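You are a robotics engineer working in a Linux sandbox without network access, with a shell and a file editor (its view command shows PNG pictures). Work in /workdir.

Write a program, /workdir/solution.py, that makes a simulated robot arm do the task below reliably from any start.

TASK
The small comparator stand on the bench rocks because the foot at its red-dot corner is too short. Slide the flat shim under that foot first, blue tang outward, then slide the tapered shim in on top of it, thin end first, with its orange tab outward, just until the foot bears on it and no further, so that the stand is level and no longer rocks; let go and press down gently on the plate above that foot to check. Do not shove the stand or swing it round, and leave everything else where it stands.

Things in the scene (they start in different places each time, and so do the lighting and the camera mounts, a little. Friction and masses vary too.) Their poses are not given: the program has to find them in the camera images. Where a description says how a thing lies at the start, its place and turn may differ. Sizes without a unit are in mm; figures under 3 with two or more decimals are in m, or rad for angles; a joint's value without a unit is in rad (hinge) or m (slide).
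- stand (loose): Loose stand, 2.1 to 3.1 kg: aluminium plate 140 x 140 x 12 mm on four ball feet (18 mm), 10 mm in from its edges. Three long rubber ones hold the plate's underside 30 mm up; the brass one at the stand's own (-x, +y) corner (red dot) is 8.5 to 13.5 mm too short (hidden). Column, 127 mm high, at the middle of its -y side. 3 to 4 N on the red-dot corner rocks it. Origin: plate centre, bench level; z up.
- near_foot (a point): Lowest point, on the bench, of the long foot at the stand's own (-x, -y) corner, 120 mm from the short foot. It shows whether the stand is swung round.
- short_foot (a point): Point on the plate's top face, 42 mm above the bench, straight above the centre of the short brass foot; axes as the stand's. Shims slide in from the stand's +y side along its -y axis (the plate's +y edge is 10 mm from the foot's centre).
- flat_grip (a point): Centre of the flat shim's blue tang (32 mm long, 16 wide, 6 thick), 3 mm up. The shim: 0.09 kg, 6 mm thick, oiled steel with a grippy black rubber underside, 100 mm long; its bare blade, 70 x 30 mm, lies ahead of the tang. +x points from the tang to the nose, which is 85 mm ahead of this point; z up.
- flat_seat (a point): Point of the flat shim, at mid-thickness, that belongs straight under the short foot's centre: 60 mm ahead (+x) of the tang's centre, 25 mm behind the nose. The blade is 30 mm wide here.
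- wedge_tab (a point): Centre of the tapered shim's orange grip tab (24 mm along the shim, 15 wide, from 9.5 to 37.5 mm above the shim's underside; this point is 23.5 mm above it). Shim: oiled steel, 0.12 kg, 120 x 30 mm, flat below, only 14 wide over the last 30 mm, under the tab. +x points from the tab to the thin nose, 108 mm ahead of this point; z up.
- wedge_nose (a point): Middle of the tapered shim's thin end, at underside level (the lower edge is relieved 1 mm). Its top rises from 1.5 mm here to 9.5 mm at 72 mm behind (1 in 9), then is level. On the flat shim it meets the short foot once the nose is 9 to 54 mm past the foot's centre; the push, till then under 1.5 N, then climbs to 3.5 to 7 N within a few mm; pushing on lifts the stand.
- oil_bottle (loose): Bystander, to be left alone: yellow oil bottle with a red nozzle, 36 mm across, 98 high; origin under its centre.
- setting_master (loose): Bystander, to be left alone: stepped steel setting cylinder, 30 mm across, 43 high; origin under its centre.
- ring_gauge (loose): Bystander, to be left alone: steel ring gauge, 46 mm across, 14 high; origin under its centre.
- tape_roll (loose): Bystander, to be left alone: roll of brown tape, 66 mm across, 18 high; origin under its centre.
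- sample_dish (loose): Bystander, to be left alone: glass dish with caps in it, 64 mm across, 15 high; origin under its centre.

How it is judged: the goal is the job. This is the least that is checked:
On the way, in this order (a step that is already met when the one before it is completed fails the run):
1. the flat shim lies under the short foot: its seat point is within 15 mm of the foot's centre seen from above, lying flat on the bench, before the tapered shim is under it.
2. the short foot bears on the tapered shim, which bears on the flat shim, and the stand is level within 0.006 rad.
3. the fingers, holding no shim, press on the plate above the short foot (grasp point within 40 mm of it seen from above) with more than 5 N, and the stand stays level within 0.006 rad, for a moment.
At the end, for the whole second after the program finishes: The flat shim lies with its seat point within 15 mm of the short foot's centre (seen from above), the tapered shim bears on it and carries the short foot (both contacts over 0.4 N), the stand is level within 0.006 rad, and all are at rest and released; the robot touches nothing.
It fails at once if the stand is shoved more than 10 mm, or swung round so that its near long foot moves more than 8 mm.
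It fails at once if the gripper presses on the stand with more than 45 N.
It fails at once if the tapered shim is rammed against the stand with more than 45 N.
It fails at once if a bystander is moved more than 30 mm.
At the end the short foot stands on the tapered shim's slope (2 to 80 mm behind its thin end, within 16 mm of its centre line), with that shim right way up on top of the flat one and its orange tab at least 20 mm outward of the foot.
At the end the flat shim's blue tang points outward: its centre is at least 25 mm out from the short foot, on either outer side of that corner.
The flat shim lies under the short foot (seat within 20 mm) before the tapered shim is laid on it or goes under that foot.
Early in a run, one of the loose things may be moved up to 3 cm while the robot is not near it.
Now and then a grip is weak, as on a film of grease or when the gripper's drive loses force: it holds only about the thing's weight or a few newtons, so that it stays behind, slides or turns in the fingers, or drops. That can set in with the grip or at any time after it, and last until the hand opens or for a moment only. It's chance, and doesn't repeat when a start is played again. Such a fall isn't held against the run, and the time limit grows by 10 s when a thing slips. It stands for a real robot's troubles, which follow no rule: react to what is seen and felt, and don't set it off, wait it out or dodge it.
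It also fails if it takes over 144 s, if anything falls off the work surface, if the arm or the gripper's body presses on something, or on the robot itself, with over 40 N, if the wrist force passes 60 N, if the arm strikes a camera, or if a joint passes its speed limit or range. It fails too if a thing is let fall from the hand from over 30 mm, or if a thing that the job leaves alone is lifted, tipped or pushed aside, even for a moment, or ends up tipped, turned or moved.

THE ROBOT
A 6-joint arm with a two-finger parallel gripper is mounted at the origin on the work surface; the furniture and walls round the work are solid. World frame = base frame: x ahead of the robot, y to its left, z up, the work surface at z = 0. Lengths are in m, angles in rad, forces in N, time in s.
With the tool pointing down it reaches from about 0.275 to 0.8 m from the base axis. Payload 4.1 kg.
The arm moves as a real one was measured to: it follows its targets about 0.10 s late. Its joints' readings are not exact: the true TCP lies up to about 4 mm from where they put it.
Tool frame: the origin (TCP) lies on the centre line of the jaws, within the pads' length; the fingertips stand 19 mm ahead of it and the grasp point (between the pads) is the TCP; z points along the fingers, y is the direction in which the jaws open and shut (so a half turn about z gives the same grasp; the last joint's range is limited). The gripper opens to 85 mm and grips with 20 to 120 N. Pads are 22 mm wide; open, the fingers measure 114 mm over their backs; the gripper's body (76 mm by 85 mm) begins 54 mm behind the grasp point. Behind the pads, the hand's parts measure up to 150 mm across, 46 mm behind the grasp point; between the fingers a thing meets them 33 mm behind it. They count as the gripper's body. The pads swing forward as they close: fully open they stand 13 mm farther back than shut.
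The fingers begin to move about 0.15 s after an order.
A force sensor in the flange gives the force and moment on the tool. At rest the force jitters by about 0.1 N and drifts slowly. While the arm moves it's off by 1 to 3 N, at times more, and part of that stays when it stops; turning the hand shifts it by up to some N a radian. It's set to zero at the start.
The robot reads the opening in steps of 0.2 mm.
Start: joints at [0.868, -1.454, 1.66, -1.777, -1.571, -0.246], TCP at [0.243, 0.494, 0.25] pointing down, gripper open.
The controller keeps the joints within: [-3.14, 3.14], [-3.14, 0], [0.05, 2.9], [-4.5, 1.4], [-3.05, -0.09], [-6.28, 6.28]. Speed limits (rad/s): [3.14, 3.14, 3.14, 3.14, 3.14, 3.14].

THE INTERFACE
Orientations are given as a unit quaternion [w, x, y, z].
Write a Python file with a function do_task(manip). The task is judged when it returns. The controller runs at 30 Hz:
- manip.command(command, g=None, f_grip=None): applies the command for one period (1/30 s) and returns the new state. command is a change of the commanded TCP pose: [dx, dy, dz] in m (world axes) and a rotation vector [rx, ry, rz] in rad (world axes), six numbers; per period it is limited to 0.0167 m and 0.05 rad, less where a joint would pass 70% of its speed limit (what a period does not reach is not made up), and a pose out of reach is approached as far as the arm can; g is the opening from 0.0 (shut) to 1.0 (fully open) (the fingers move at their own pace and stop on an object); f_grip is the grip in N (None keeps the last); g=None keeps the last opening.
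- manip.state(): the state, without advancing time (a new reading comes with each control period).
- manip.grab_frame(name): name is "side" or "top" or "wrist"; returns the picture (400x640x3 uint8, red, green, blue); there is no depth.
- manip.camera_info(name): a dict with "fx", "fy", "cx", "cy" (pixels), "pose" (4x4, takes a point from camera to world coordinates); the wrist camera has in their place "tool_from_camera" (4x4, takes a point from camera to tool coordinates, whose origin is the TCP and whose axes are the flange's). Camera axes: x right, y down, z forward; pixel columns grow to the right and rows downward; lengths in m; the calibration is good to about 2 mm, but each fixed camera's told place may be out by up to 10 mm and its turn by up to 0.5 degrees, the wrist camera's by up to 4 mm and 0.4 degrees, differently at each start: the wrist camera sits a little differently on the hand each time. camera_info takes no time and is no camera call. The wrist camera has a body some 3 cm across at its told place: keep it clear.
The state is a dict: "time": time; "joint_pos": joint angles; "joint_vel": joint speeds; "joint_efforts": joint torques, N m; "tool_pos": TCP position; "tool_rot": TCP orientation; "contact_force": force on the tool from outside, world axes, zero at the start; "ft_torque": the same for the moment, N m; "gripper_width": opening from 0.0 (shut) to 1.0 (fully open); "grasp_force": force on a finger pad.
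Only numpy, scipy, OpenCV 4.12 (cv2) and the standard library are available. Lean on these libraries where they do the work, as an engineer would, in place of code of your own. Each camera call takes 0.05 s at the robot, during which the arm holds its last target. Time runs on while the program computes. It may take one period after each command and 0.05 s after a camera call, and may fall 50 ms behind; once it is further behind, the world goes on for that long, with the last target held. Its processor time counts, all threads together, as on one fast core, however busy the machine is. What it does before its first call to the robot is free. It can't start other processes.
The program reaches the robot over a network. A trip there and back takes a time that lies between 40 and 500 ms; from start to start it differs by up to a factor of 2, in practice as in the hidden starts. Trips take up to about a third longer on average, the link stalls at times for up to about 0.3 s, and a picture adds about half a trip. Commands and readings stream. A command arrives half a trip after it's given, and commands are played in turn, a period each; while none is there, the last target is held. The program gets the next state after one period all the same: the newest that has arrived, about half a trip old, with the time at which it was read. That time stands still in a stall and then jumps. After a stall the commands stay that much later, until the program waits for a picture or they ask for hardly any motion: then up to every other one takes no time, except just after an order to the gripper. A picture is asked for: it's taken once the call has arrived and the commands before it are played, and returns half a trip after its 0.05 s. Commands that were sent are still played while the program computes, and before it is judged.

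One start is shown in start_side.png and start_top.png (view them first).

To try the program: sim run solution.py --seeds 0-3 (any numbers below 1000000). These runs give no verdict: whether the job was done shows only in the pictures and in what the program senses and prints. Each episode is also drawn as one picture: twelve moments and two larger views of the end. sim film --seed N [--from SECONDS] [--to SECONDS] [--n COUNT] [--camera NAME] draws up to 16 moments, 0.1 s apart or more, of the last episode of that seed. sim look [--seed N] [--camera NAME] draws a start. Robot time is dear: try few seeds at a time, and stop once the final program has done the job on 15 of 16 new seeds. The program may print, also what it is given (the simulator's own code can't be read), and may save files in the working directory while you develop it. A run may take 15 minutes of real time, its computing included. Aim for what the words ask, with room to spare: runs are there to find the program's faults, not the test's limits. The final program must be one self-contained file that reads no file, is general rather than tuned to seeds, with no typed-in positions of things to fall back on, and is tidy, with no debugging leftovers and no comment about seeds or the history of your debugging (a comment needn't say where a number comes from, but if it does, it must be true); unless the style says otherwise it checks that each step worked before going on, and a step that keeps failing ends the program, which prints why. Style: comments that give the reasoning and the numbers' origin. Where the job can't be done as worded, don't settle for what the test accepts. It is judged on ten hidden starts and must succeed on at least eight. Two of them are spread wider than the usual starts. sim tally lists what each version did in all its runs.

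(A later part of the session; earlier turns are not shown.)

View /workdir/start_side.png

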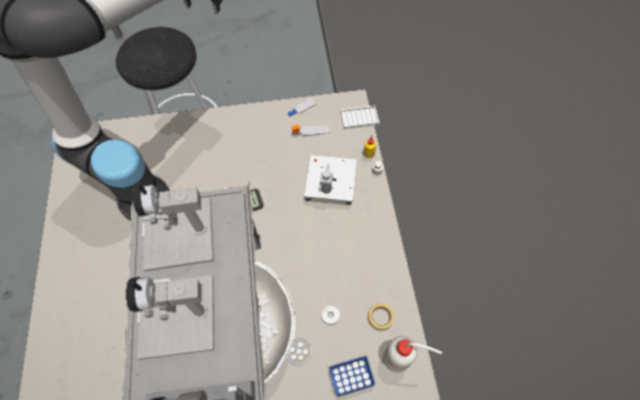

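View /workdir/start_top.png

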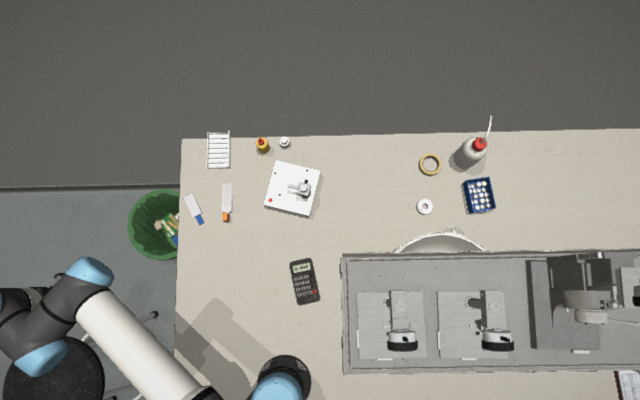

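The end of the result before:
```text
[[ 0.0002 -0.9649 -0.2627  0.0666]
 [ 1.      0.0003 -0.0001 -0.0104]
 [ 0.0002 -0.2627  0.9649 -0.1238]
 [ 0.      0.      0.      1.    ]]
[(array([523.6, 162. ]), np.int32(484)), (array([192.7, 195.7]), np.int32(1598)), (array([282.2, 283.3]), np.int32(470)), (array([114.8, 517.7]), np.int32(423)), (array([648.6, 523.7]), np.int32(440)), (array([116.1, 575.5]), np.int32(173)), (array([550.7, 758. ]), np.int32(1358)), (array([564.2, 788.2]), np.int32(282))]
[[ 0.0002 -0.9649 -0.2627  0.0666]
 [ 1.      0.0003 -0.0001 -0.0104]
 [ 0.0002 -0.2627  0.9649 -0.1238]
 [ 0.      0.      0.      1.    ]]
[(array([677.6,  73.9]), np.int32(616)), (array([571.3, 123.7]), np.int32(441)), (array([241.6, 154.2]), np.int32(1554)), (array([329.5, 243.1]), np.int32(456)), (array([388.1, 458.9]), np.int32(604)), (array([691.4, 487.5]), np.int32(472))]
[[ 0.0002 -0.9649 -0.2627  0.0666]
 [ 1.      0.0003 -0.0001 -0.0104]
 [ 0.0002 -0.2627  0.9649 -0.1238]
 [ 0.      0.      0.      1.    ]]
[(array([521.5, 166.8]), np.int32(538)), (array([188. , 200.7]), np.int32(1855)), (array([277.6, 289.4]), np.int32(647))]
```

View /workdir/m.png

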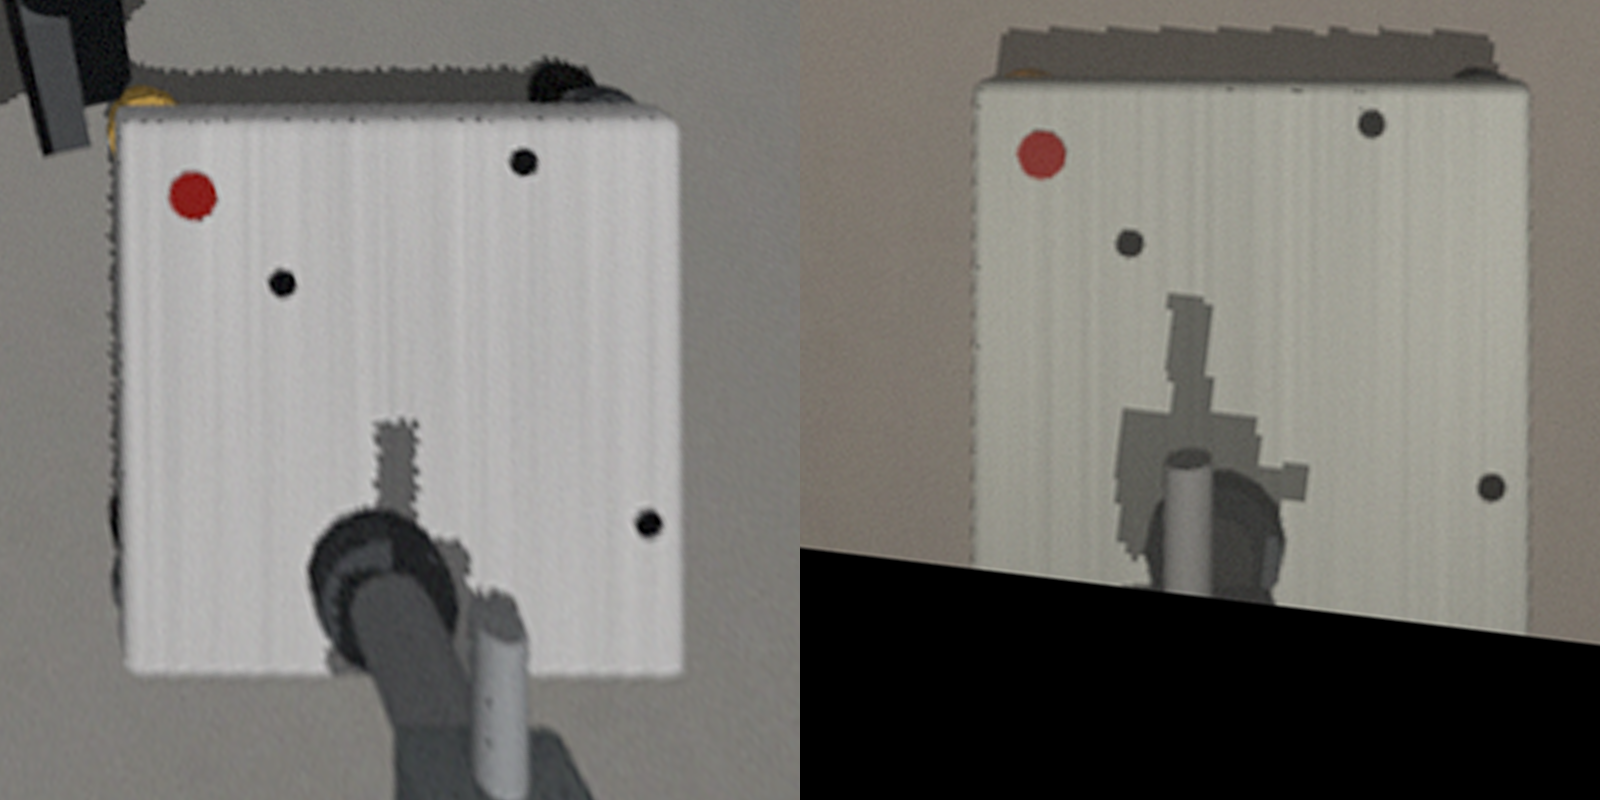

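```bash
cd /workdir; cat > solution.py <<'E'
"""Shim the short foot of the comparator stand.

1. Find the stand, the shims and the bystanders (top camera, then the wrist camera).
2. Choose the lane along which the shims go in, and how far the hand leans back along it.
3. Put the flat shim down in the lane, look, grip it again and slide it under the foot.
4. Lay the wedge on the flat shim and let go, so that it finds its own level; then push its tab
   with the shut fingertips until the push says that the foot bears.
5. Press on the plate above the foot and feel that it does not give.

Lengths are in mm, angles in rad, forces in N. A hand pose is [x, y, z, yaw, lean]: the tool's
x axis (the camera's side) heads along yaw, and the wrist leans back from there by lean.
A shim's pose is [x, y, z, yaw] of its underside below the middle of its handle.
"""
from collections import namedtuple

import cv2
import numpy as np
from scipy.optimize import least_squares
from scipy.spatial.transform import Rotation

RATE = 30.0
DEG = np.pi / 180

# The stand, in its own frame. The dot's and the holes' places were read off rectified pictures.
PLATE_TOP = 42.0
FOOT = np.array([-60.0, 60.0])
MARKS = np.array([[-52.0, 52.0], [-30.0, 30.0], [30.0, 60.0], [60.0, -30.0]])  # red dot, 3 holes

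# The hand. A pad's end face is 22 mm long and, with the jaws nearly shut, 19 mm ahead of the TCP.
TIP, HALF_PAD = 19.0, 11.0
JAW_GAP = 32.0       # opening for either handle: 8 mm of play on each side
FIRM, SOFT = 80.0, 20.0  # grip for carrying; weakest grip, which lets a shim settle flat
LEANS = np.array([0, 10, 20, 30, 38, 45, 52, 58]) * DEG  # beyond this the body nears the bench
ROOM = 12.0          # clearance that counts as ample


class Failure(Exception):
    """A step that cannot be done, with the reason."""


def unit(yaw):
    return np.array([np.cos(yaw), np.sin(yaw)])


def wrap(angle):
    return (angle + np.pi) % (2 * np.pi) - np.pi


def place(points, pose):
    """Points (..., 3) of a thing that lies at pose [x, y, z, yaw], in the world."""
    c, s = unit(pose[3])
    return points @ np.array([[c, s, 0], [-s, c, 0], [0, 0, 1]]) + pose[:3]


def tool_axes(poses):
    """Rotation matrices of hand poses (..., 5)."""
    c, s = np.cos(poses[..., 3]), np.sin(poses[..., 3])
    cl, sl = np.cos(poses[..., 4]), np.sin(poses[..., 4])
    return np.stack([np.stack([c * cl, s * cl, sl], -1), np.stack([s, -c, 0 * c], -1),
                     np.stack([c * sl, s * sl, -cl], -1)], -1)


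def raised(pose, height):
    return pose + [0, 0, height, 0, 0]


def advanced(pose, distance):
    return pose + np.r_[distance * unit(pose[3]), 0, 0, 0]


def hand_by_pad(point, yaw, lean, pad_x):
    """Hand pose that puts the spot pad_x of the pads' end face on a point."""
    pose = np.r_[point, yaw, lean]
    pose[:3] -= tool_axes(pose) @ [pad_x, 0, TIP]
    return pose


class Shim:
    """A shim's shape, and where it was last seen."""

    def __init__(self, name, colour, handle, rounding, blade_x, blade_top):
        self.name, self.colour, self.rounding = name, colour, rounding
        self.half_length, self.half_width, self.handle_bottom, self.handle_top = handle
        self.blade_x, self.blade_top = blade_x, blade_top
        self.nose = blade_x[-1]
        self.handle_z = (self.handle_bottom + self.handle_top) / 2
        hx, hy = self.half_length - rounding, self.half_width - rounding
        self.handle_core = np.array([[x, y, z] for x in (-hx, hx) for y in (-hy, hy) for z in
                                     (self.handle_bottom + rounding, self.handle_top - rounding)])
        self.outline = np.array([[x, y, 3.0] for x in np.linspace(blade_x[0], self.nose - 3, 8)
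                                 for y in (-12, 12)] + [[3 - self.half_length, y, 3] for y in (-5, 5)])
        self.pose = None

    def grip(self, pose, lean):
        """Hand pose for gripping the shim at pose."""
        if self.handle_bottom > 0:  # the tab: its middle, a little high to keep the tips off the bench
            return np.r_[pose[:2], pose[2] + self.handle_z + 4, pose[3], lean]
        # The tang: the pads' lower corner 0.8 mm above the bench, their upper one clear of the blade.
        along = -14 + 10 * min(1, lean / (35 * DEG))
        corner = np.r_[pose[:2] + along * unit(pose[3]), pose[2] + 0.8]
        return hand_by_pad(corner, pose[3], lean, -HALF_PAD)

    def held(self, lean):
        """The outline in the tool frame when the shim is gripped with this lean."""
        hand = self.grip(np.zeros(4), lean)
        return (self.outline - hand[:3]) @ tool_axes(hand)

    def solids(self):
        middle = place(np.array([(self.nose - self.half_length) / 2, 0, 0]), self.pose)
        top = self.pose[2]
        return [solid(middle, self.pose[3], (self.nose + self.half_length) / 2, 15, top + max(self.blade_top)),
                solid(self.pose, self.pose[3], self.half_length, self.half_width, top + self.handle_top)]


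# ---------------------------------------------------------------------------------- clearance

def solid(centre, yaw, half_x, half_y, top, radius=0.0):
    """An upright block standing on the bench, grown sideways by radius (so also a cylinder)."""
    return [centre[0], centre[1], yaw, half_x, half_y, top, radius]


def block(x0, x1, y0, y1, top, margin):
    return solid([(x0 + x1) / 2, (y0 + y1) / 2], 0, (x1 - x0) / 2, (y1 - y0) / 2, top + margin, margin)


# Keep-out zones for the fixed furniture, triangulated from the cameras, with a safety margin. The
# riser on the robot's right is as high as the wrist, which is why the hand has to lean.
FURNITURE = [block(65, 335, -1200, -158, 280, 12),   # riser
             block(325, 346, -1200, -160, 302, 12),  # its lip
             block(110, 270, -1200, -188, 310, 12),  # base plates of the gauges on it
             block(120, 260, -1200, -235, 480, 12),  # those gauges
             block(745, 900, -1200, 1200, 2000, 12),  # back wall
             solid([0, 0], 0, 0, 0, 240, 85)]        # the robot's own base
BENCH_LEFT, BENCH_BACK = 305.0, 715.0  # the bench's edges, likewise


def distances(points, solids):
    """Signed distance of points (..., 3) from the nearest of the solids."""
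    cx, cy, yaw, hx, hy, top, radius = np.array(solids, np.float32).T
    points = points.astype(np.float32)
    dx, dy = points[..., 0, None] - cx, points[..., 1, None] - cy
    qx = np.abs(dx * np.cos(yaw) + dy * np.sin(yaw)) - hx
    qy = np.abs(dy * np.cos(yaw) - dx * np.sin(yaw)) - hy

    def outside(a, b):
        return np.sqrt(np.maximum(a, 0) ** 2 + np.maximum(b, 0) ** 2) + np.minimum(np.maximum(a, b), 0)
    return outside(outside(qx, qy) - radius, points[..., 2, None] - top).min(-1)


def hand_spheres(gap):
    """Spheres [x, y, z, r] in the tool frame that fill the hand; the first is the camera."""
    spheres = [[66, -10, -124, 26], [45, 0, -138, 20]]
    y = gap / 2
    knuckle = np.array([55 + gap * 0.08, -71 - gap * 0.26])  # outer joint of a finger's linkage
    for side in (-1, 1):
        for x in (-1, 1):
            spheres += [[6 * x, side * (y + 4), 14, 5], [5 * x, side * (y + 7), 0, 7],
                        [5 * x, side * (y + 8), -15, 8], [10 * x, side * (y + 9), -30, 10],
                        [11 * x, side * (13 + y / 2), -52, 9]]
            spheres += [[5 * x, side * ky, kz, 10] for ky, kz in np.linspace([y + 24, -35], knuckle, 4)]
    spheres += [[26 * np.cos(a), 31 * np.sin(a), z, 13] for a in np.arange(8) * np.pi / 4 for z in (-66, -90)]
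    return np.array(spheres + [[0, 0, z, 45] for z in (-115, -150, -190, -225)], float)


def arm_spheres(poses):
    """Spheres (N, M, 3) of 42 mm radius along wrist and forearm, and whether each pose is in reach.

    The link lengths are a UR5e's; they reproduce the TCP from the joint readings.
    """
    axis = tool_axes(poses)[..., 2]
    wrist3 = poses[:, :3] - 254.3 * axis
    radius = np.maximum(np.hypot(wrist3[:, 0], wrist3[:, 1]), 140)
    pan = np.arctan2(wrist3[:, 1], wrist3[:, 0]) - np.arcsin(133.3 / radius)
    ahead = np.stack([np.cos(pan), np.sin(pan), 0 * pan], -1)
    left = np.cross([0, 0, 1], ahead)
    link = np.cross(axis, left)
    wrist2 = wrist3 - 99.7 * link / np.linalg.norm(link, axis=1, keepdims=True)
    wrist1 = wrist2 - 133.3 * left
    out, up = (wrist1 * ahead).sum(1), wrist1[:, 2] - 162.5
    span = np.hypot(out, up)
    lift = np.arctan2(up, out) + np.arccos(np.clip((425 ** 2 + span ** 2 - 392.2 ** 2) / (850 * span), -1, 1))
    elbow = 425 * np.cos(lift)[:, None] * ahead + (162.5 + 425 * np.sin(lift))[:, None] * [0, 0, 1]
    centres = np.concatenate([np.linspace(wrist1, elbow, 12, axis=1)[:, 1:],
                              np.linspace(wrist1 - 15 * left, wrist2, 5, axis=1),
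                              np.linspace(wrist2, wrist3, 3, axis=1)[:, 1:]], 1)
    return centres, (out > 190) & (span < 780)  # neither folded onto the shoulder nor stretched


def clearance(poses, gap, things, load=None):
    """Least room round robot and load (points in the tool frame), for each hand pose."""
    poses = np.atleast_2d(poses)
    spheres = hand_spheres(gap)
    if load is not None:
        spheres = np.vstack([spheres, np.c_[load, np.full(len(load), 3.0)]])
    centres = spheres[:, :3] @ tool_axes(poses).transpose(0, 2, 1) + poses[:, None, :3]
    arm, in_reach = arm_spheres(poses)
    room = np.min([(distances(centres, list(things) + FURNITURE) - spheres[:, 3]).min(1),
                   distances(arm, FURNITURE).min(1) - 42,
                   np.linalg.norm(arm - centres[:, :1], axis=2).min(1) - 42 - spheres[0, 3]], 0)
    return np.where(in_reach, room, -100.0)


def sweep(waypoints, step=15.0):
    """Poses along a path, so close that no part of hand or shim moves much more than step."""
    legs = [np.linspace(a, b, 2 + int((np.linalg.norm((b - a)[:3]) + 100 * np.abs(b - a)[3:].sum()) / step))
            for a, b in zip(waypoints, waypoints[1:])]
    return np.vstack(legs)


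# ------------------------------------------------------------------------------------- vision

Blob = namedtuple("Blob", "centre pixels area")
# OpenCV hue range and least saturation; both hold in shadow too.
COLOURS = {"blue": (100, 120, 105), "orange": (5, 17, 135), "red": (-8, 5, 95), "yellow": (18, 32, 165)}


class View:
    """A picture together with its camera's geometry."""

    def __init__(self, image, info, pose):
        self.image, self.axes, self.eye = image, pose[:3, :3], pose[:3, 3]
        self.focal = np.array([info["fx"], info["fy"]])
        self.centre = np.array([info["cx"], info["cy"]])
        smooth = cv2.GaussianBlur(image, (0, 0), 0.7)
        self.hsv = cv2.cvtColor(smooth, cv2.COLOR_RGB2HSV)
        self.grey = cv2.cvtColor(smooth, cv2.COLOR_RGB2GRAY).astype(np.float32)
        self.log = cv2.log(smooth.astype(np.float32) + 10)  # contrast, whatever the light

    def project(self, points):
        local = (points - self.eye) @ self.axes
        return local[..., :2] / local[..., 2:] * self.focal + self.centre

    def at_height(self, pixels, z):
        slopes = (np.asarray(pixels) - self.centre) / self.focal
        rays = np.concatenate([slopes, np.ones_like(slopes[..., :1])], -1) @ self.axes.T
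        return self.eye + rays * (z - self.eye[2]) / rays[..., 2:]

    def scale(self, point):
        """Pixels per mm at a point."""
        return self.focal[0] / ((point - self.eye) @ self.axes[:, 2])

    def sample(self, picture, points):
        uv = self.project(points).astype(np.float32).reshape(len(points), -1, 2)
        values = cv2.remap(picture, uv, None, cv2.INTER_LINEAR, borderMode=cv2.BORDER_REPLICATE)
        return values.reshape(points.shape[:-1] + picture.shape[2:])

    def mask(self, colour):
        low, high, saturation = COLOURS[colour]
        hue = (self.hsv[..., 0].astype(np.int16) - low) % 180
        return (hue < high - low) & (self.hsv[..., 1] > saturation) & (self.hsv[..., 2] > 38)

    def blobs(self, mask, least=4):
        count, labels, stats, centres = cv2.connectedComponentsWithStats(mask.astype(np.uint8))
        found = []
        for k in np.flatnonzero(stats[1:count, 4] >= least) + 1:
            x, y, w, h, area = stats[k]
            found.append(Blob(centres[k], np.argwhere(labels[y:y + h, x:x + w] == k)[:, ::-1] + [x, y], area))
        return found

    def whole(self, blob):
        return blob.pixels.min() > 1 and (blob.pixels.max(0) < np.array(self.grey.shape[::-1]) - 2).all()


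def in_reach(point):
    return 275 < np.hypot(*point[:2]) < 800 and point[0] > 250 and abs(point[1]) < 400


def blade_evidence(view, shim, frames, slack):
    """How well straight edges lie along the blade's two sides, for each candidate (axes, origin)."""
    axes, origins = frames
    pitch = max(0.5, 0.7 / view.scale(origins[0]))
    across = np.arange(-np.ceil(slack / pitch) - 1, np.ceil(slack / pitch) + 2) * pitch
    x, side, offset = np.meshgrid(np.linspace(shim.blade_x[0] + 4, shim.nose - 4, 16), (-1, 1), across, indexing="ij")
    local = np.stack([x, side * (15 + offset), np.interp(x, shim.blade_x, shim.blade_top)], -1)
    points = local.reshape(-1, 3) @ axes.transpose(0, 2, 1) + origins[:, None]
    values = view.sample(view.log, points).reshape(len(origins), *x.shape, 3)
    steps = values[:, :, :, 2:] - values[:, :, :, :-2]
    steps /= np.sqrt(np.linalg.norm(steps, axis=-1, keepdims=True) + 0.03)  # tames hard shadows
    sides = np.linalg.norm(steps.mean(1), axis=-1).max(-1)
    return np.sqrt(sides.prod(-1))


def best_yaw(view, shim, origin, yaws, slack):
    axes = Rotation.from_euler("z", yaws[:, None]).as_matrix()
    scores = blade_evidence(view, shim, (axes, np.tile(origin, (len(yaws), 1))), slack)
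    return yaws[scores.argmax()], scores.max()


FAN = np.array([unit(a) for a in np.arange(16) * np.pi / 8]).T


def handle_misfit(view, shim, blob, pose):
    """How far the blob's extent differs from the handle's in 16 directions, in mm."""
    core = place(shim.handle_core, pose)
    scale = view.scale(core.mean(0))
    return (((blob.pixels @ FAN).max(0) + 0.3) - (view.project(core) @ FAN).max(0)) / scale - shim.rounding


def find_shim(view, shim, z, near=None, within=np.inf):
    """Pose of a shim whose underside is at height z, and the fit's error in mm; or None.

    The coloured handle gives the place, the blade's edges the direction.
    """
    best, best_score = None, 0.0
    for blob in view.blobs(view.mask(shim.colour), 10):
        centre = view.at_height(blob.centre, z + shim.handle_z)
        size = blob.area / view.scale(centre) ** 2 / (4 * shim.half_length * shim.half_width)
        if not (in_reach(centre) and 0.4 < size < 3.5 and view.whole(blob)):
            continue
        if near is not None and np.linalg.norm(centre[:2] - near[:2]) > within:
            continue
        pose = np.r_[centre[:2], z, 0.0]
        yaws = np.arange(-180, 180, 3) * DEG
        errors = np.array([np.std(handle_misfit(view, shim, blob, np.r_[pose[:3], a])) for a in yaws[:60]])
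        yaws = yaws[np.tile(errors < errors.min() + 0.6 / view.scale(centre) + 0.4, 2)]
        pose[3], score = best_yaw(view, shim, pose[:3], yaws, 3.0)
        for spread in (6, 2):
            fit = least_squares(lambda p: handle_misfit(view, shim, blob, np.r_[p, pose[2:]]), pose[:2],
                                loss="soft_l1", f_scale=0.5, max_nfev=10)
            pose[:2] = fit.x
            pose[3], score = best_yaw(view, shim, pose[:3], pose[3] + np.linspace(-1, 1, 17) * spread * DEG, 2.0)
        error = np.sqrt(np.mean(fit.fun ** 2))
        if score / (1 + error / 3) > best_score:
            best, best_score = (pose, error), score / (1 + error / 3)
    return best


def find_dot(view):
    """The red dot: a small red spot in bright, colourless surroundings."""
    best, best_score = None, 0.0
    ring = np.c_[FAN.T * 13, np.zeros(16)]
    for blob in view.blobs(view.mask("red"), 2):
        centre = view.at_height(blob.centre, PLATE_TOP)
        if in_reach(centre) and blob.area < 250 * view.scale(centre) ** 2:
            around = view.sample(view.hsv, (centre + ring)[None])[0].astype(float)
            score = np.percentile(around[:, 2] - 2 * around[:, 1], 25)
            if score > best_score:
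                best, best_score = centre, score
    return best


def find_stand(view, z):
    """The stand's pose from the red dot and at least two of the three holes, or None."""
    closed = cv2.morphologyEx(view.grey, cv2.MORPH_CLOSE, np.ones((25, 25), np.uint8))
    spots = []
    for blob in view.blobs(view.grey < 0.6 * closed, 6):
        centre = view.at_height(blob.centre, z + PLATE_TOP)
        if 12 < blob.area / view.scale(centre) ** 2 < 55 and view.whole(blob):  # a hole is 34 mm2
            spots.append((centre[:2], blob.centre))
    if len(spots) < 2:
        return None
    spot_places = np.array([s[0] for s in spots])
    marks = np.c_[MARKS, np.full(4, PLATE_TOP)]
    best, best_rank = None, (0, 0)
    for blob in view.blobs(view.mask("red"), 12):
        dot = view.at_height(blob.centre, z + PLATE_TOP)
        if not (50 < blob.area / view.scale(dot) ** 2 < 170 and view.whole(blob)):  # it is 113 mm2
            continue
        for offset in spot_places - dot[:2]:
            if abs(np.linalg.norm(offset) - np.linalg.norm(MARKS[1] - MARKS[0])) > 3:
                continue
            pose = np.array([0, 0, z, np.arctan2(offset[1], offset[0]) + np.pi / 4])
            pose[:2] = (dot - place(marks[0], pose))[:2]
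            gaps = np.linalg.norm(place(marks[1:], pose)[:, None, :2] - spot_places, axis=2)
            seen = np.flatnonzero(gaps.min(1) < 8)
            if len(seen) < 2:
                continue
            pixels = np.array([blob.centre] + [spots[gaps[k].argmin()][1] for k in seen])
            model = marks[np.r_[0, seen + 1]]
            fit = least_squares(lambda p: (view.project(place(model, p)) - pixels).ravel(), pose,
                                x_scale=[1, 1, 1, 0.01])
            rank = (len(seen), -fit.cost)
            if np.abs(fit.fun).max() < 1.5 and abs(fit.x[2]) < 12 and rank > best_rank:
                best, best_rank = np.r_[fit.x[:3], wrap(fit.x[3])], rank
    return best


def find_bottle(view, near=None):
    """The oil bottle's axis, from its yellow body (about 66 mm high) if all of that shows."""
    for blob in sorted(view.blobs(view.mask("yellow"), 20), key=lambda b: -b.area):
        centre = view.at_height(blob.centre, 33.0)
        if 550 < blob.area / view.scale(centre) ** 2 < 4000 and in_reach(centre) and view.whole(blob):
            filled = blob.area / cv2.contourArea(cv2.convexHull(blob.pixels.astype(np.int32)))
            if filled > 0.6 and (near is None or np.linalg.norm(centre[:2] - near) < 60):
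                return centre[:2]
    return None


def find_clutter(view, known, work):
    """Solids for whatever else lies near the work: brighter than the bench, or darker than shadow."""
    bench = np.median(view.sample(view.grey, (np.mean(work, 0) + np.c_[FAN.T * 90, np.zeros(16)])[None]))
    opened = cv2.morphologyEx(view.grey, cv2.MORPH_OPEN, np.ones((21, 21), np.uint8))
    mask = ((view.grey > 1.14 * opened) & (view.grey > 1.04 * bench)) | (view.grey < 0.33 * bench)
    found = []
    for blob in view.blobs(cv2.morphologyEx(mask.astype(np.uint8), cv2.MORPH_CLOSE, np.ones((3, 3))), 15):
        points = view.at_height(blob.pixels, 20.0)
        near = np.linalg.norm(points[:, None, :2] - np.array(work)[:, :2], axis=2).min(1) < 220
        points = points[near & (points[:, 0] < BENCH_BACK) & (points[:, 1] < BENCH_LEFT)]
        points = points[distances(points * [1, 1, 0], known) > 14]
        if len(points) >= 15:
            centre, size, angle = cv2.minAreaRect(points[:, :2].astype(np.float32))
            # Something small may be the setting master; the larger things are all low.
            found.append(solid(centre, 0, 0, 0, 45, 20) if max(size) < 45 else
                         solid(centre, angle * DEG, size[0] / 2, size[1] / 2, 20, 4))
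    return found


def mount_correction(image, info, mount):
    """Shift of the wrist camera on the hand, from where the open fingertips show in its picture."""
    view = View(image, info, mount)
    # Inner edge of each pad's end face (85 mm apart, 13 mm back when open): its middle and front end.
    middles = np.array([[0, -42.5, TIP - 13], [0, 42.5, TIP - 13]])
    fronts = middles + [HALF_PAD, 0, 0]
    columns, rows = [], []
    for (u, v), outward in zip(np.rint(view.project(middles)).astype(int), (-1, 1)):
        us = u + outward * np.arange(-22, 23)
        profile = view.grey[v - 4:v + 5, us].mean(0)
        dark = 1.3 * profile.min() + 6
        k = int(np.argmax(profile < dark))
        if k < 5:
            return np.zeros(3)
        edge = k - 4 + np.clip((profile[k - 4:k + 1] - profile[k + 1]) / (profile[k - 4] - profile[k + 1]), 0, 1).sum() - 0.5
        columns.append(us[0] + outward * edge)
        strip = view.grey[v - 50:v, us[k] + outward * np.arange(3, 7)].min(1)
        rows.append(v - 50 + np.flatnonzero(strip > dark)[-1])
    fit = least_squares(lambda shift: np.r_[view.project(middles - shift)[:, 0] - columns,
                                            view.project(fronts - shift)[:, 1] - rows], np.zeros(3))
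    return fit.x if np.abs(fit.x).max() < 8 and np.abs(fit.fun).max() < 3 else np.zeros(3)


def droop(view, shim, hand):
    """By how much a held shim has turned nose down in the fingers."""
    level = shim.grip(np.r_[0, 0, 0, hand[3]], hand[4])
    pivot = np.array([0, 0, shim.handle_z])
    pitches = np.r_[-2:12:1, 12:80:2] * DEG
    axes = Rotation.from_euler("yz", np.c_[pitches, np.full(len(pitches), hand[3])]).as_matrix()
    scores = blade_evidence(view, shim, (axes, hand[:3] - level[:3] + pivot - axes @ pivot), 1.0)
    # A level shim is the likely case, so another pitch must fit clearly better.
    return pitches[scores.argmax()] if scores.max() > 1.3 * scores[pitches < 3 * DEG].max() else 0.0


# ------------------------------------------------------------------------------------- motion

class Robot:
    """Streams commands and keeps track of the commanded pose."""

    def __init__(self, manip):
        self.manip = manip
        self.state = manip.state()
        self.history = [self.state]
        self.sent_position, self.sent_axes = self.position(), self.axes()
        self.pose = np.r_[self.sent_position, np.arctan2(self.sent_axes[1, 0], self.sent_axes[0, 0]), 0.0]
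        self.gap, self.grip_force = 85.0, SOFT
        self.mount = np.array(manip.camera_info("wrist")["tool_from_camera"], float)
        self.mount[:3, 3] *= 1000

    def position(self):
        return np.array(self.state["tool_pos"]) * 1000

    def axes(self):
        return Rotation.from_quat(self.state["tool_rot"], scalar_first=True).as_matrix()

    def width(self):
        return self.state["gripper_width"] * 85

    def mean(self, key, count):
        return np.mean([s[key] for s in self.history[-count:]], 0)

    def step(self, pose):
        axes = tool_axes(pose)
        turn = Rotation.from_matrix(axes @ self.sent_axes.T).as_rotvec()
        self.state = self.manip.command(np.r_[(pose[:3] - self.sent_position) / 1000, turn],
                                        self.gap / 85, self.grip_force)
        self.pose, self.sent_position, self.sent_axes = pose, pose[:3], axes
        self.history.append(self.state)

    def hold(self, seconds):
        for _ in range(round(seconds * RATE)):
            self.step(self.pose)

    def move(self, goal, speed=250.0):
        """A straight move with a smooth start and stop; it does not wait for the arm to arrive."""
        start, change = self.pose, goal - self.pose
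        length, turn = np.linalg.norm(change[:3]), np.linalg.norm(change[3:])
        # The peak is 1.5 times the mean: 0.9 rad/s stays within the 0.05 rad of a period.
        seconds = max(length / speed, turn / 0.9, np.sqrt(length / 300), np.sqrt(turn / 1.5), 0.1)
        for s in np.linspace(0, 1, int(seconds * RATE) + 2)[1:]:
            self.step(start + change * s * s * (3 - 2 * s))
            if np.linalg.norm(self.mean("contact_force", 2)) > 35:  # turning alone gives up to 12 N
                self.move_back()
                raise Failure("the hand ran into something")

    def move_back(self):
        """Return to where the arm was a moment ago, undoing the commands still on their way."""
        goal = np.r_[np.array(self.history[-6]["tool_pos"]) * 1000, self.pose[3:]]
        for pose in np.linspace(self.pose, goal, 15)[1:]:
            self.step(pose)

    def settle(self):
        """Wait until the readings, which come late, show the arm at its target."""
        for _ in range(45):
            self.step(self.pose)
            if np.linalg.norm(self.position() - self.pose[:3]) < 0.12:
                break

    def wait_for_quiet(self):
        """Wait out the longest round trip (0.7 s with the arm's lag) after a step too small to see."""
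        self.hold(0.7)

    def creep(self, direction, distance, speed, lead, stop):
        """Advance until stop() holds; returns whether it did.

        The target never gets more than lead ahead of the last reading, so however late the readings
        come, the overshoot stays within lead and the force within about 30 N per mm of it.
        """
        start, direction, done = self.pose, np.asarray(direction, float), 0.0
        for _ in range(int(RATE * (3 + 1.5 * distance * max(1 / speed, 0.8 / lead)))):
            reached = (self.position() - start[:3]) @ direction
            if stop():
                return True
            if reached > distance - 0.15:
                break
            done = max(done, min(done + speed / RATE, reached + lead, distance))
            self.step(start + np.r_[direction * done, 0, 0])
        return False

    def zero(self):
        """Come to rest and return the force reading there, which depends on how the hand is turned."""
        self.settle()
        self.hold(0.2)
        return self.mean("contact_force", 6)

    def touch_down(self, distance, force=4.0):
        """Go down until something is felt; returns the TCP's height there, or None."""
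        rest = self.zero()
        if self.creep([0, 0, -1], distance, 4.0, 1.0, lambda: (self.mean("contact_force", 2) - rest)[2] > force):
            return self.position()[2] + 0.15  # the arm gives about this much under that force
        return None

    def slide(self, distance, speed, lead, force=7.0):
        """Slide ahead; returns False, having backed off, if something is in the way."""
        rest, ahead = self.mean("contact_force", 3), np.r_[unit(self.pose[3]), 0]
        if self.creep(ahead, distance, speed, lead, lambda: (rest - self.mean("contact_force", 3)) @ ahead > force):
            self.move_back()
            return False
        return True

    def jaws(self, gap, force):
        """Open or shut, and wait until the fingers have moved and stopped."""
        before, self.gap, self.grip_force = self.width(), gap, force
        for k in range(60):
            self.step(self.pose)
            widths = [s["gripper_width"] * 85 for s in self.history[-4:]]
            fresh = self.state["time"] - self.history[-4]["time"] > 0.06
            if fresh and np.ptp(widths) < 0.3 and (abs(widths[-1] - before) > 3 or k > 35):
                break

    def fixed_view(self, name):
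        info = self.manip.camera_info(name)
        pose = np.array(info["pose"], float)
        pose[:3, 3] *= 1000
        return View(self.manip.grab_frame(name), info, pose)

    def wrist_view(self, calibrate=False):
        self.hold(0.2)  # the arm's lag; the picture itself waits for the commands
        image, info = self.manip.grab_frame("wrist"), self.manip.camera_info("wrist")
        self.state = self.manip.state()
        if calibrate:
            self.mount[:3, 3] += mount_correction(image, info, self.mount)
        tool = np.eye(4)
        tool[:3, :3], tool[:3, 3] = self.axes(), self.position()
        if np.linalg.norm(tool[:3, 3] - self.pose[:3]) > 2:  # a command was cut short: make it up
            self.sent_position, self.sent_axes = tool[:3, 3], tool[:3, :3]
        return View(image, info, tool @ self.mount)


# ---------------------------------------------------------------------------------------- job

# Distances along the lane, outward from the foot's centre.
SEAT = 61.0        # the tang's centre; 60 puts the seat point under the foot
LAID = 103.0       # the tab when the wedge is let go: nose 5 mm in, 4 short of the earliest bearing
DEEPEST = 46.0     # the tab 8 mm beyond the latest bearing (nose 54 mm in)
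PUSH_HEIGHT = 27.0  # where the fingertips push: the lower half of the tab
Lane = namedtuple("Lane", "swing flat_lean wedge_lean push_lean")


class Job:
    def __init__(self, manip):
        self.robot = Robot(manip)
        self.flat = Shim("flat shim", "blue", (16, 8, 0, 6), 0.3, (15, 85), (6, 6))
        self.wedge = Shim("wedge", "orange", (12, 7.5, 9.5, 37.5), 2.5, (18, 36, 108), (9.5, 9.5, 1.5))
        self.stand = self.bottle = self.lane = None
        self.clutter = []
        self.bench = 0.0  # the bench's height by the joint readings, which are off by up to 4 mm

    def say(self, text):
        print(f"{self.robot.state['time']:6.1f} s  {text}")

    # ---- the scene

    def foot(self):
        return place(np.r_[FOOT, 0], self.stand)[:2]

    def plate(self):
        return solid(self.stand, self.stand[3], 70, 70, PLATE_TOP)

    def things(self, *without):
        """Solids of everything on the bench but the given shims."""
        found = self.clutter + [self.plate(),  # then the column with its clamp and its rod
                                solid(place(np.array([0, -45.0, 0]), self.stand), self.stand[3], 28, 20, 129),
                                solid(place(np.array([0, -10.0, 0]), self.stand), self.stand[3], 8, 24, 112)]
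        if self.bottle is not None:  # body, cap and nozzle, 3 mm wider than they are
            found += [solid(self.bottle, 0, 0, 0, 70, 21), solid(self.bottle, 0, 0, 0, 82, 14),
                      solid(self.bottle, 0, 0, 0, 100, 8)]
        return found + [s for shim in (self.flat, self.wedge) if shim not in without for s in shim.solids()]

    def in_lane(self, distance, height=0.0, aside=0.0, swing=None):
        """Pose of a shim that points at the foot with its handle at this distance from it."""
        yaw = self.stand[3] - np.pi / 2 + (self.lane.swing if swing is None else swing)
        spot = self.foot() - distance * unit(yaw) + aside * unit(yaw + np.pi / 2)
        return np.r_[spot, self.bench + height, yaw]

    def off_lane(self, shim):
        """The handle's distance from the foot, how far the shim's axis misses it, and its turn."""
        to_foot = self.foot() - shim.pose[:2]
        return (to_foot @ unit(shim.pose[3]), abs(to_foot @ unit(shim.pose[3] + np.pi / 2)),
                abs(wrap(shim.pose[3] - self.in_lane(0)[3])))

    @staticmethod
    def entrance(shim, swing):
        """The handle's distance from the foot at which the nose is 12 mm clear of the plate."""
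        return shim.nose + (26.0 if swing >= 0 else max(26.0, (22 - 15 * np.sin(swing)) / np.cos(swing)))

    def pusher(self, tab, lean):
        """Hand pose with the shut fingertips' front edge on the back of the tab."""
        spot = np.r_[tab[:2] - self.wedge.half_length * unit(tab[3]), self.bench + PUSH_HEIGHT]
        return hand_by_pad(spot, tab[3], lean, HALF_PAD)

    def survey(self):
        """Find everything roughly with the top camera, then better with the wrist camera."""
        top = self.robot.fixed_view("top")
        dot = find_dot(top)
        rough = [find_shim(top, shim, 0.0) for shim in (self.flat, self.wedge)]
        if dot is None or None in rough:
            raise Failure("the top camera does not show the red dot and both shims")
        self.flat.pose, self.wedge.pose = rough[0][0], rough[1][0]
        self.bottle = find_bottle(top)
        # From 300 mm up, well over the column and the riser, the wrist camera covers the work area.
        middle = (dot[:2] + (self.flat.pose[:2] + self.wedge.pose[:2]) / 2) / 2
        self.overview = np.r_[max(middle[0], dot[0]) + 10, middle[1], 300, 0, 10 * DEG]
        self.robot.move(self.overview, 200.0)
        view = self.robot.wrist_view(calibrate=True)
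        self.stand = find_stand(view, 0.0)
        if self.stand is None:
            self.robot.move(np.r_[dot[:2] + [0, 70], 220, -np.pi / 2, 25 * DEG])
            view = self.robot.wrist_view()
            self.stand = find_stand(view, 0.0)
        if self.stand is None:
            raise Failure("the wrist camera does not show the stand's marks")
        # The red dot, seen by both cameras, shows how far the top camera's told pose is out.
        error = np.r_[place(np.r_[MARKS[0], 0], self.stand)[:2] - dot[:2], 0]
        self.stand[2] = 0.0
        if self.bottle is not None:
            self.bottle = self.bottle + error[:2]
        top.eye = top.eye + error
        for shim in (self.flat, self.wedge):
            shim.pose[:3] += error
        self.clutter = find_clutter(top, self.things() + FURNITURE, [self.stand[:3], self.flat.pose[:3],
                                                                     self.wedge.pose[:3]])
        self.note_bottle(view)
        for shim in (self.flat, self.wedge):
            seen = find_shim(view, shim, 0.0, shim.pose, 60)
            if seen is not None and seen[1] < 2:
                shim.pose = seen[0]

    def note_bottle(self, view):
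        seen = find_bottle(view, self.bottle)
        if seen is not None:
            self.bottle = seen

    def look_at(self, shim, z, lean):
        """Measure a shim from 90 mm back along the fingers, and the stand if it shows."""
        for attempt in range(4):
            grip = shim.grip(shim.pose, lean)
            back = -tool_axes(grip)[:, 2]
            spots = np.array([grip + np.r_[d * back, 0, 0] + [0, 0, h, 0, 0] for d, h in ((90, 0), (90, 30), (90, 70))])
            room = np.minimum(clearance(spots, JAW_GAP, self.things()), ROOM)
            self.robot.gap = JAW_GAP
            self.travel(spots[room.argmax()])
            view = self.robot.wrist_view()
            self.note_stand(view)
            seen = find_shim(view, shim, z, shim.pose, 150)
            if seen is None:  # it has gone astray: search the whole work area
                self.robot.gap = 85.0
                self.travel(self.overview)
                seen = find_shim(self.robot.wrist_view(), shim, self.bench)
                if seen is None:
                    break
                shim.pose = seen[0]
                continue
            pose, error = seen
            pose[3] = shim.pose[3] + wrap(pose[3] - shim.pose[3])
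            expected = np.linalg.norm(pose[:2] - shim.pose[:2]) < 15 and abs(pose[3] - shim.pose[3]) < 15 * DEG
            shim.pose = pose
            if expected or error < 0.6:  # otherwise a finger may hide part of it: look again
                return error
        raise Failure(f"cannot find the {shim.name}")

    def note_stand(self, view):
        seen = find_stand(view, self.bench)
        if seen is not None:
            self.stand = seen
        return seen is not None

    # ---- planning

    def choose_lane(self):
        """Take the stand's +y side if there is room, or else swing round the corner as little as will do."""
        things, all_but_flat = self.things(self.flat, self.wedge), self.things(self.flat)
        best, best_score = None, -np.inf
        for swing in sorted(np.arange(-32, 91, 8) * DEG, key=abs):
            handicap = 5 * abs(swing)  # worth 5 mm of room per radian
            if ROOM - handicap < best_score:
                break
            rooms, leans = [], []
            for shim, inner, height, others in ((self.flat, SEAT, 0, all_but_flat), (self.wedge, LAID, 6, things)):
                spots = [self.in_lane(d, height, swing=swing) for d in np.linspace(inner, self.entrance(shim, swing), 3)]
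                blade = distances(np.array([place(shim.outline, s) for s in spots]),
                                  [s for s in others if s != self.plate()]).min() - 3
                room, lean = self.least_lean(lambda b: [shim.grip(s, b) for s in spots], JAW_GAP, others)
                rooms += [room, blade]
                leans.append(lean)
            tabs = [self.in_lane(d, swing=swing) for d in np.linspace(DEEPEST, LAID + 8, 4)]
            # With 20 degrees of lean only the fingertips' edge meets the tab.
            room, lean = self.least_lean(lambda b: [self.pusher(t, b) for t in tabs], 0, things, LEANS[2:])
            score = min(rooms + [room, ROOM]) - handicap
            if score > best_score:
                best, best_score, least = Lane(swing, *leans, lean), score, min(rooms + [room])
        if least < -6:  # the margins of the model are used up
            raise Failure("no lane to the short foot is free")
        self.lane = best
        self.say("lane swung %.0f deg, leans %.0f, %.0f and %.0f deg, room %.0f mm" % (*np.array(best) / DEG, least))

    @staticmethod
    def least_lean(poses_for, gap, things, leans=LEANS):
        """(room, lean) for the smallest lean with ample room, or else for the roomiest."""
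        poses = np.array([poses_for(lean) for lean in leans])
        room = clearance(poses.reshape(-1, 5), gap, things).reshape(len(leans), -1).min(1)
        k = (np.minimum(room, ROOM) - leans).argmax()
        return room[k], leans[k]

    def grip_room(self, shim, poses, lean):
        """Room for the hand at, and 40 mm above, its grip on the shim at each of the poses."""
        grips = np.array([shim.grip(pose, lean) for pose in poses])
        things = self.things(shim) if shim is self.flat else self.things(shim, self.flat)
        return np.minimum(clearance(grips, JAW_GAP, things), clearance(raised(grips, 40), JAW_GAP, things))

    def choose_rest(self, shim, next_lean):
        """A free spot in or by the lane to put a shim down on, and the lean to carry it there with."""
        start = self.entrance(shim, self.lane.swing)
        options = [(extra, aside) for extra in (0, 25, 50, 75, 100, 130) for aside in (0, -45, 45, -90, 90)]
        spots = np.array([self.in_lane(start + extra, aside=aside) for extra, aside in options])
        outlines = np.array([place(shim.outline, spot) for spot in spots])
        room = np.min([distances(outlines * [1, 1, 0], self.things(shim)).min(1) - 3,
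                       BENCH_BACK - outlines[..., 0].max(1), BENCH_LEFT - outlines[..., 1].max(1),
                       self.grip_room(shim, spots, next_lean), np.full(len(spots), ROOM)], 0)
        detour = np.array([extra + 2 * abs(aside) for extra, aside in options])
        best, best_score = None, -np.inf
        for lean in LEANS[:6]:
            both = self.grip_room(shim, np.vstack([shim.pose, spots]), lean)
            scores = np.minimum(room, np.minimum(both[1:], both[0])) - detour / 60 - 3 * lean
            if scores.max() > best_score:
                best, best_score = (spots[scores.argmax()], lean), scores.max()
        if best_score < -12:
            raise Failure(f"no room to move the {shim.name}")
        return best

    def travel(self, goal, shim=None):
        """Go to a pose by the lowest free way. A shim is kept low so that a slip does no harm."""
        robot, start = self.robot, self.robot.pose
        things = self.things(shim)
        load = None if shim is None else shim.held(start[4])
        gap = max(robot.gap, robot.width())
        ends = clearance(np.array([start, goal]), gap, things, load)
        wanted = min(ROOM - 2, ends.min() - 1)
        routes = [[goal]] if shim is None else []
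        for height in (0, 25, 50, 90, 140):
            level = max(start[2], goal[2]) + height
            a, b = np.r_[start[:2], level, start[3:]], np.r_[goal[:2], level, goal[3:]]
            routes += [[a, b, goal], [a, np.r_[a[:3], b[3:]], b, goal], [a, np.r_[b[:3], a[3:]], b, goal]]
            routes += [[a, (a + b) / 2 + [dx, dy, 0, 0, 0], b, goal]
                       for dx, dy in ((-50, 0), (0, 60), (-50, 60), (50, 0), (-110, 0), (-110, 80))]
        best, best_room = None, -np.inf
        for route in routes:
            room = clearance(sweep([start] + route), gap, things, load).min()
            if room > best_room:
                best, best_room = route, room
            if room >= wanted:
                break
        if best_room < min(wanted, -6):
            raise Failure("no free way for the arm")
        for pose in best:
            if np.abs(pose - robot.pose).max() > 0.01:
                robot.move(pose, 250.0 if shim is None else 150.0)

    # ---- handling a shim

    def holding(self, shim):
        return abs(self.robot.width() - 2 * shim.half_width) < 3

    def take(self, shim, lean):
        """Grip a shim where it was last seen; returns whether the jaws closed on its handle."""
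        robot, grip = self.robot, shim.grip(shim.pose, lean)
        robot.gap = JAW_GAP
        self.travel(raised(grip, 40))
        if shim is self.flat:
            # The tang is 6 mm thick and the height is known to 4, so feel for the bench. On their way
            # to the tang the pads swing 0.7 mm forward.
            robot.move(raised(grip, 6), 80.0)
            height = robot.touch_down(14)
            if height is None:
                raise Failure("cannot feel the bench beside the tang")
            self.bench = shim.pose[2] = shim.pose[2] + height + 0.8 + 0.7 * np.cos(lean) - grip[2]
            grip = shim.grip(shim.pose, lean)
        robot.move(grip, 80.0)
        robot.jaws(0.0, FIRM)
        if not self.holding(shim):
            self.say(f"missed the {shim.name}: jaws at {robot.width():.1f} mm")
            self.let_go()
            return False
        return True

    def let_go(self):
        self.robot.jaws(JAW_GAP, SOFT)
        self.robot.move(raised(self.robot.pose, 35), 100.0)

    def follow(self, shim):
        """Note that the shim lies, or would lie, straight below the hand."""
        hand = self.robot.pose
        shim.pose[:2] = hand[:2] - shim.grip(np.r_[0, 0, 0, hand[3]], hand[4])[:2]
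        shim.pose[3] = hand[3]

    def still_level(self, shim):
        """Check the grip; a shim that has turned in it is put down again where it is."""
        view = self.robot.wrist_view()
        if not self.holding(shim):
            self.say(f"lost the {shim.name}")
            self.let_go()
            return False
        self.follow(shim)
        pitch = droop(view, shim, self.robot.pose)
        if pitch < 4 * DEG:
            return True
        self.say(f"the {shim.name} hangs {pitch / DEG:.0f} deg nose down")
        # Lower it round its nose, so that the bench turns it level again without jamming.
        self.robot.grip_force = SOFT
        hand = self.robot.pose
        floor = shim.grip(np.r_[shim.pose[:2], self.bench + (6 if self.over_flat(shim) else 0), hand[3]], hand[4])
        for angle in np.linspace(pitch, 0, 5):
            height = min(max(shim.nose * np.sin(angle), 5), hand[2] - floor[2])
            self.robot.move(advanced(raised(floor, height), shim.nose * (np.cos(pitch) - np.cos(angle))), 50.0)
        self.robot.touch_down(14, 7.0)
        self.follow(shim)
        self.let_go()
        return False

    def over_flat(self, shim):
        return shim is self.wedge and distances(place(shim.outline, shim.pose) * [1, 1, 0], self.flat.solids()).min() < 3

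    def carry(self, shim, spot, lean):
        """Take a shim to a spot and lower it until it lies there, still gripped. False if it slipped."""
        if not self.take(shim, lean):
            return False
        robot, grip = self.robot, self.robot.pose
        # A blade that reaches under the plate must be drawn out before it is lifted.
        backs = np.arange(0, 130, 5.0)
        outlines = place(shim.outline, shim.pose) * [1, 1, 0] - backs[:, None, None] * np.r_[unit(grip[3]), 0]
        back = backs[np.argmax(distances(outlines, [self.plate()]).min(1) > 8)]
        if back > 0:
            robot.move(raised(grip, 0.5))
            robot.move(advanced(robot.pose, -back), 50.0)
        robot.move(raised(robot.pose, 16), 60.0)
        if not self.still_level(shim):
            return False
        goal = shim.grip(spot, lean)
        goal[3] = robot.pose[3] + wrap(goal[3] - robot.pose[3])
        self.travel(raised(goal, 16), shim)
        if not self.holding(shim):
            self.follow(shim)
        if not self.still_level(shim):
            return False
        robot.grip_force = SOFT
        robot.move(raised(goal, 4), 60.0)
        height = robot.touch_down(14, 5.0)
        if height is None:
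            raise Failure(f"cannot feel the {shim.name} come down")
        robot.move(np.r_[goal[:2], height, goal[3:]])
        shim.pose = spot.copy()
        return True

    def put_by(self, shim, next_lean):
        """Put a shim down near the lane, where it can be gripped again with the lean the lane needs."""
        spot, lean = self.choose_rest(shim, next_lean)
        if self.carry(shim, spot, lean):
            self.let_go()
            self.say(f"{shim.name} put down by the lane")

    def viewing_lean(self, shim, wanted):
        """The wanted lean if the arm has room for it over this shim, else the nearest that has."""
        leans = LEANS[np.argsort(np.abs(LEANS - wanted), kind="stable")]
        room = np.array([self.grip_room(shim, [shim.pose], lean)[0] for lean in leans])
        return leans[np.argmax(room >= min(room.max(), 6))]

    # ---- the steps

    def seat_flat(self):
        flat, robot = self.flat, self.robot
        for attempt in range(7):
            lined_up = self.off_lane(flat)[2] < 25 * DEG
            # From 30 degrees back the picture takes in the stand too, which may have been moved.
            planned = self.foot()
            self.look_at(flat, self.bench, self.viewing_lean(flat, max(self.lane.flat_lean, 30 * DEG) if lined_up else 0))
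            if np.linalg.norm(self.foot() - planned) > 6:
                self.choose_lane()
            distance, miss, turn = self.off_lane(flat)
            if abs(distance - SEAT) < 3.5 and miss < 3.5 and turn < 6 * DEG:
                self.say(f"flat shim seated: {distance - 60:+.1f} mm along, {miss:.1f} mm aside")
                return
            lean, entrance = self.lane.flat_lean, self.entrance(flat, self.lane.swing)
            if not lined_up or self.grip_room(flat, [flat.pose], lean)[0] < -6:
                self.put_by(flat, lean)
                continue
            if distance < entrance + 30 and miss < 15 and turn < 15 * DEG:
                if not self.take(flat, lean):
                    continue
                spot = self.in_lane(max(distance, SEAT))
            else:
                spot = self.in_lane(entrance)
                if not self.carry(flat, spot, lean):
                    continue
                robot.grip_force = FIRM
            # Hover 0.7 mm up: the rubber does not drag, and 1.8 mm are left below the lowest foot.
            robot.move(raised(robot.pose, 0.7))
            robot.move(np.r_[flat.grip(spot, lean)[:2], robot.pose[2], spot[3], lean], 40.0)
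            robot.settle()
            if robot.slide(np.linalg.norm(spot[:2] - self.in_lane(SEAT)[:2]), 25.0, 6.0):
                robot.move(raised(robot.pose, -0.6))
            self.follow(flat)
            self.let_go()
        raise Failure("the flat shim will not go under the foot")

    def lay_wedge(self):
        """Lay the wedge on the flat shim with its nose just under the foot, and let go."""
        wedge, robot, lean = self.wedge, self.robot, self.lane.wedge_lean
        flat_in_doubt = False
        for attempt in range(7):
            on_flat = self.over_flat(wedge)
            if flat_in_doubt and not on_flat:
                self.seat_flat()
                flat_in_doubt = False
            error = self.look_at(wedge, self.bench + 6 * on_flat,
                                 self.viewing_lean(wedge, max(self.lane.push_lean, 30 * DEG) if on_flat else lean))
            distance, miss, turn = self.off_lane(wedge)
            if on_flat and not flat_in_doubt and DEEPEST < distance < LAID + 5 and miss < 5 and turn < 5 * DEG:
                self.say(f"wedge laid: nose {wedge.nose - distance:.1f} mm in, {miss:.1f} mm aside, fit {error:.2f}")
                return
            if self.over_flat(wedge) or self.grip_room(wedge, [wedge.pose], lean)[0] < 3:
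                flat_in_doubt |= self.over_flat(wedge)
                self.put_by(wedge, lean)
                continue
            entrance = self.entrance(wedge, self.lane.swing)
            if not self.carry(wedge, self.in_lane(entrance, 6), lean):
                flat_in_doubt = self.off_lane(wedge)[0] < 220
                continue
            # Just off the flat shim, and with the nose still below the lowest foot.
            robot.grip_force = FIRM
            robot.move(raised(robot.pose, 0.2))
            robot.settle()
            robot.slide(entrance - LAID, 15.0, 3.0)
            robot.move(raised(robot.pose, -0.2))
            self.follow(wedge)
            self.let_go()
        raise Failure("the wedge will not lie on the flat shim")

    def drive_wedge(self):
        """Push the loose wedge in until the foot bears on it."""
        wedge, robot = self.wedge, self.robot
        to_foot = self.foot() - wedge.pose[:2]
        yaw = wedge.pose[3] + wrap(np.arctan2(to_foot[1], to_foot[0]) - wedge.pose[3])
        start = advanced(self.pusher(np.r_[wedge.pose[:3], yaw], self.lane.push_lean), -4)
        robot.gap, robot.grip_force = 0.0, FIRM
        self.travel(advanced(raised(start, 35), -4))
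        robot.move(advanced(start, -4), 80.0)
        robot.move(start)
        rest, ahead = robot.zero(), np.r_[unit(yaw), 0]
        self.say("push starts")
        if not robot.creep(ahead, np.linalg.norm(to_foot) + 4 - DEEPEST, 5.0, 1.5,
                           lambda: (rest - robot.mean("contact_force", 5)) @ ahead > 2.8):
            raise Failure("the wedge went all the way in without meeting the foot")
        robot.wait_for_quiet()
        wedge.pose[:2] += ahead[:2] * ((robot.pose - start)[:3] @ ahead - 4)
        wedge.pose[3] = yaw
        self.say(f"the foot bears: nose {wedge.nose - self.off_lane(wedge)[0]:.1f} mm in, "
                 f"push {(rest - robot.mean('contact_force', 8)) @ ahead:.1f} N")
        robot.move(advanced(robot.pose, -6))
        robot.move(raised(robot.pose, 35), 100.0)

    def press(self):
        """Press on the plate above the foot; returns how far the corner gave way, in mm."""
        robot, yaw = self.robot, self.in_lane(0)[3]
        spot = np.r_[place(np.r_[FOOT + [2, -2], 0], self.stand)[:2], self.bench + PLATE_TOP]
        things = [s for s in self.things() if s != self.plate()]
        options = [(a, *self.least_lean(lambda b: [hand_by_pad(spot, yaw + a, b, -HALF_PAD)], 0, things, LEANS[1:]))
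                   for a in (0, -20 * DEG, 20 * DEG, -45 * DEG)]
        turn, room, lean = max(options, key=lambda o: min(o[1], ROOM) - 3 * abs(o[0]))
        target = hand_by_pad(spot, yaw + turn, lean, -HALF_PAD)
        robot.gap, robot.grip_force = 0.0, FIRM
        self.travel(raised(target, 25))
        robot.move(raised(target, 3), 60.0)
        rest = robot.zero()
        first = len(robot.history)
        if not robot.creep([0, 0, -1], 8, 1.5, 0.45, lambda: (robot.mean("contact_force", 3) - rest)[2] > 6.5):
            raise Failure("the fingertips do not find the plate")
        robot.wait_for_quiet()
        robot.hold(0.3)
        forces = np.array([s["contact_force"][2] for s in robot.history[first:]]) - rest[2]
        heights = np.array([s["tool_pos"][2] for s in robot.history[first:]]) * 1000
        give = heights[np.flatnonzero(forces < 1.5)[-1]] - heights[np.argmax(forces > 5.5)]
        self.say(f"pressed with {forces[-10:].mean():.1f} N: gave {give:.2f} mm, top at {heights[-1] - target[2]:.2f}")
        robot.move(raised(robot.pose, 30), 60.0)
        return give

    def run(self):
        self.survey()
        self.choose_lane()
        self.seat_flat()
        self.lay_wedge()
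        for attempt in range(3):
            self.drive_wedge()
            if self.press() < 0.4:
                self.look_at(self.wedge, self.bench + 6, self.viewing_lean(self.wedge, max(self.lane.push_lean, 30 * DEG)))
                self.say(f"done {self.off_lane(self.wedge)}")
                return
            self.look_at(self.wedge, self.bench + 6, self.viewing_lean(self.wedge, max(self.lane.push_lean, 30 * DEG)))
        raise Failure("the stand still rocks")


def do_task(manip):
    job = Job(manip)
    try:
        job.run()
    except Failure as reason:
        job.say(f"giving up: {reason}")
E
cat > off.py <<'E'
import pickle,glob,time,numpy as np,cv2,solution as S
from scipy.spatial.transform import Rotation as Rot
np.set_printoptions(precision=2,suppress=True,linewidth=200)
def mm(T): T=np.array(T,float);T[:3,3]*=1000;return T
def wv(info,f,corr=0):
    s=f[2];T=np.eye(4);T[:3,:3]=Rot.from_quat(s['tool_rot'],scalar_first=True).as_matrix();T[:3,3]=s['tool_pos']*1000
    M=mm(info['wrist']['tool_from_camera']);M[:3,3]+=corr
    return S.View(f[1],info['wrist'],T@M)
flat = S.Shim("flat shim", "blue", (16, 8, 0, 6), 0.3, (15, 85), (6, 6))
wedge = S.Shim("wedge", "orange", (12, 7.5, 9.5, 37.5), 2.5, (18, 36, 108), (9.5, 9.5, 1.5))
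if __name__=='__main__':
  for fn,ci in (('d/probe2.pkl',2),(glob.glob('d/probe3*')[0],3)):
    info,fr,log=pickle.load(open(fn,'rb'))
    c=S.mount_correction(fr[ci][1],info['wrist'],mm(info['wrist']['tool_from_camera']));print('corr',c)
    for f in fr[:7]:
        if f[0]=='side':continue
        v=wv(info,f,c) if f[0]=='wrist' else S.View(f[1],info['top'],mm(info['top']['pose']))
        t=time.time();print(f[0],S.find_shim(v,flat,0),S.find_shim(v,wedge,0),S.find_stand(v,0) if f[0]=='wrist' else S.find_dot(v),S.find_bottle(v),round(time.time()-t,2))
  info,fr,log=pickle.load(open('d/probe2.pkl','rb'));out=[]
  for s in range(60):
    im=cv2.imread(f'd/top/w{s}.png');v=S.View(im[...,::-1].copy(),info['top'],mm(info['top']['pose']))
    a,b,d,bo=S.find_shim(v,flat,0),S.find_shim(v,wedge,0),S.find_dot(v),S.find_bottle(v)
    k=1.5;im=cv2.resize(im,None,fx=k,fy=k);P=lambda p:tuple(np.int32((v.project(np.array(p,float))+.5)*k))
    for sh,r in((flat,a),(wedge,b)):
        if r is None: print(s,sh.name,'missing');continue
        cv2.line(im,P(r[0][:3]),P(S.place(np.array([sh.nose,0,0]),r[0])),(0,200,0),1)
    if d is None: print(s,'no dot')
    else: cv2.circle(im,P(d),6,(255,0,255))
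    if bo is None: print(s,'no bottle')
    else: cv2.circle(im,P([*bo,33]),12,(255,0,0))
    out.append(cv2.putText(im[190:380,250:570].copy(),str(s),(5,185),0,.6,(0,0,255),2))
  cv2.imwrite('m.png',np.vstack([np.hstack(out[i:i+6]) for i in range(0,60,6)]))
E
python3 off.py
```

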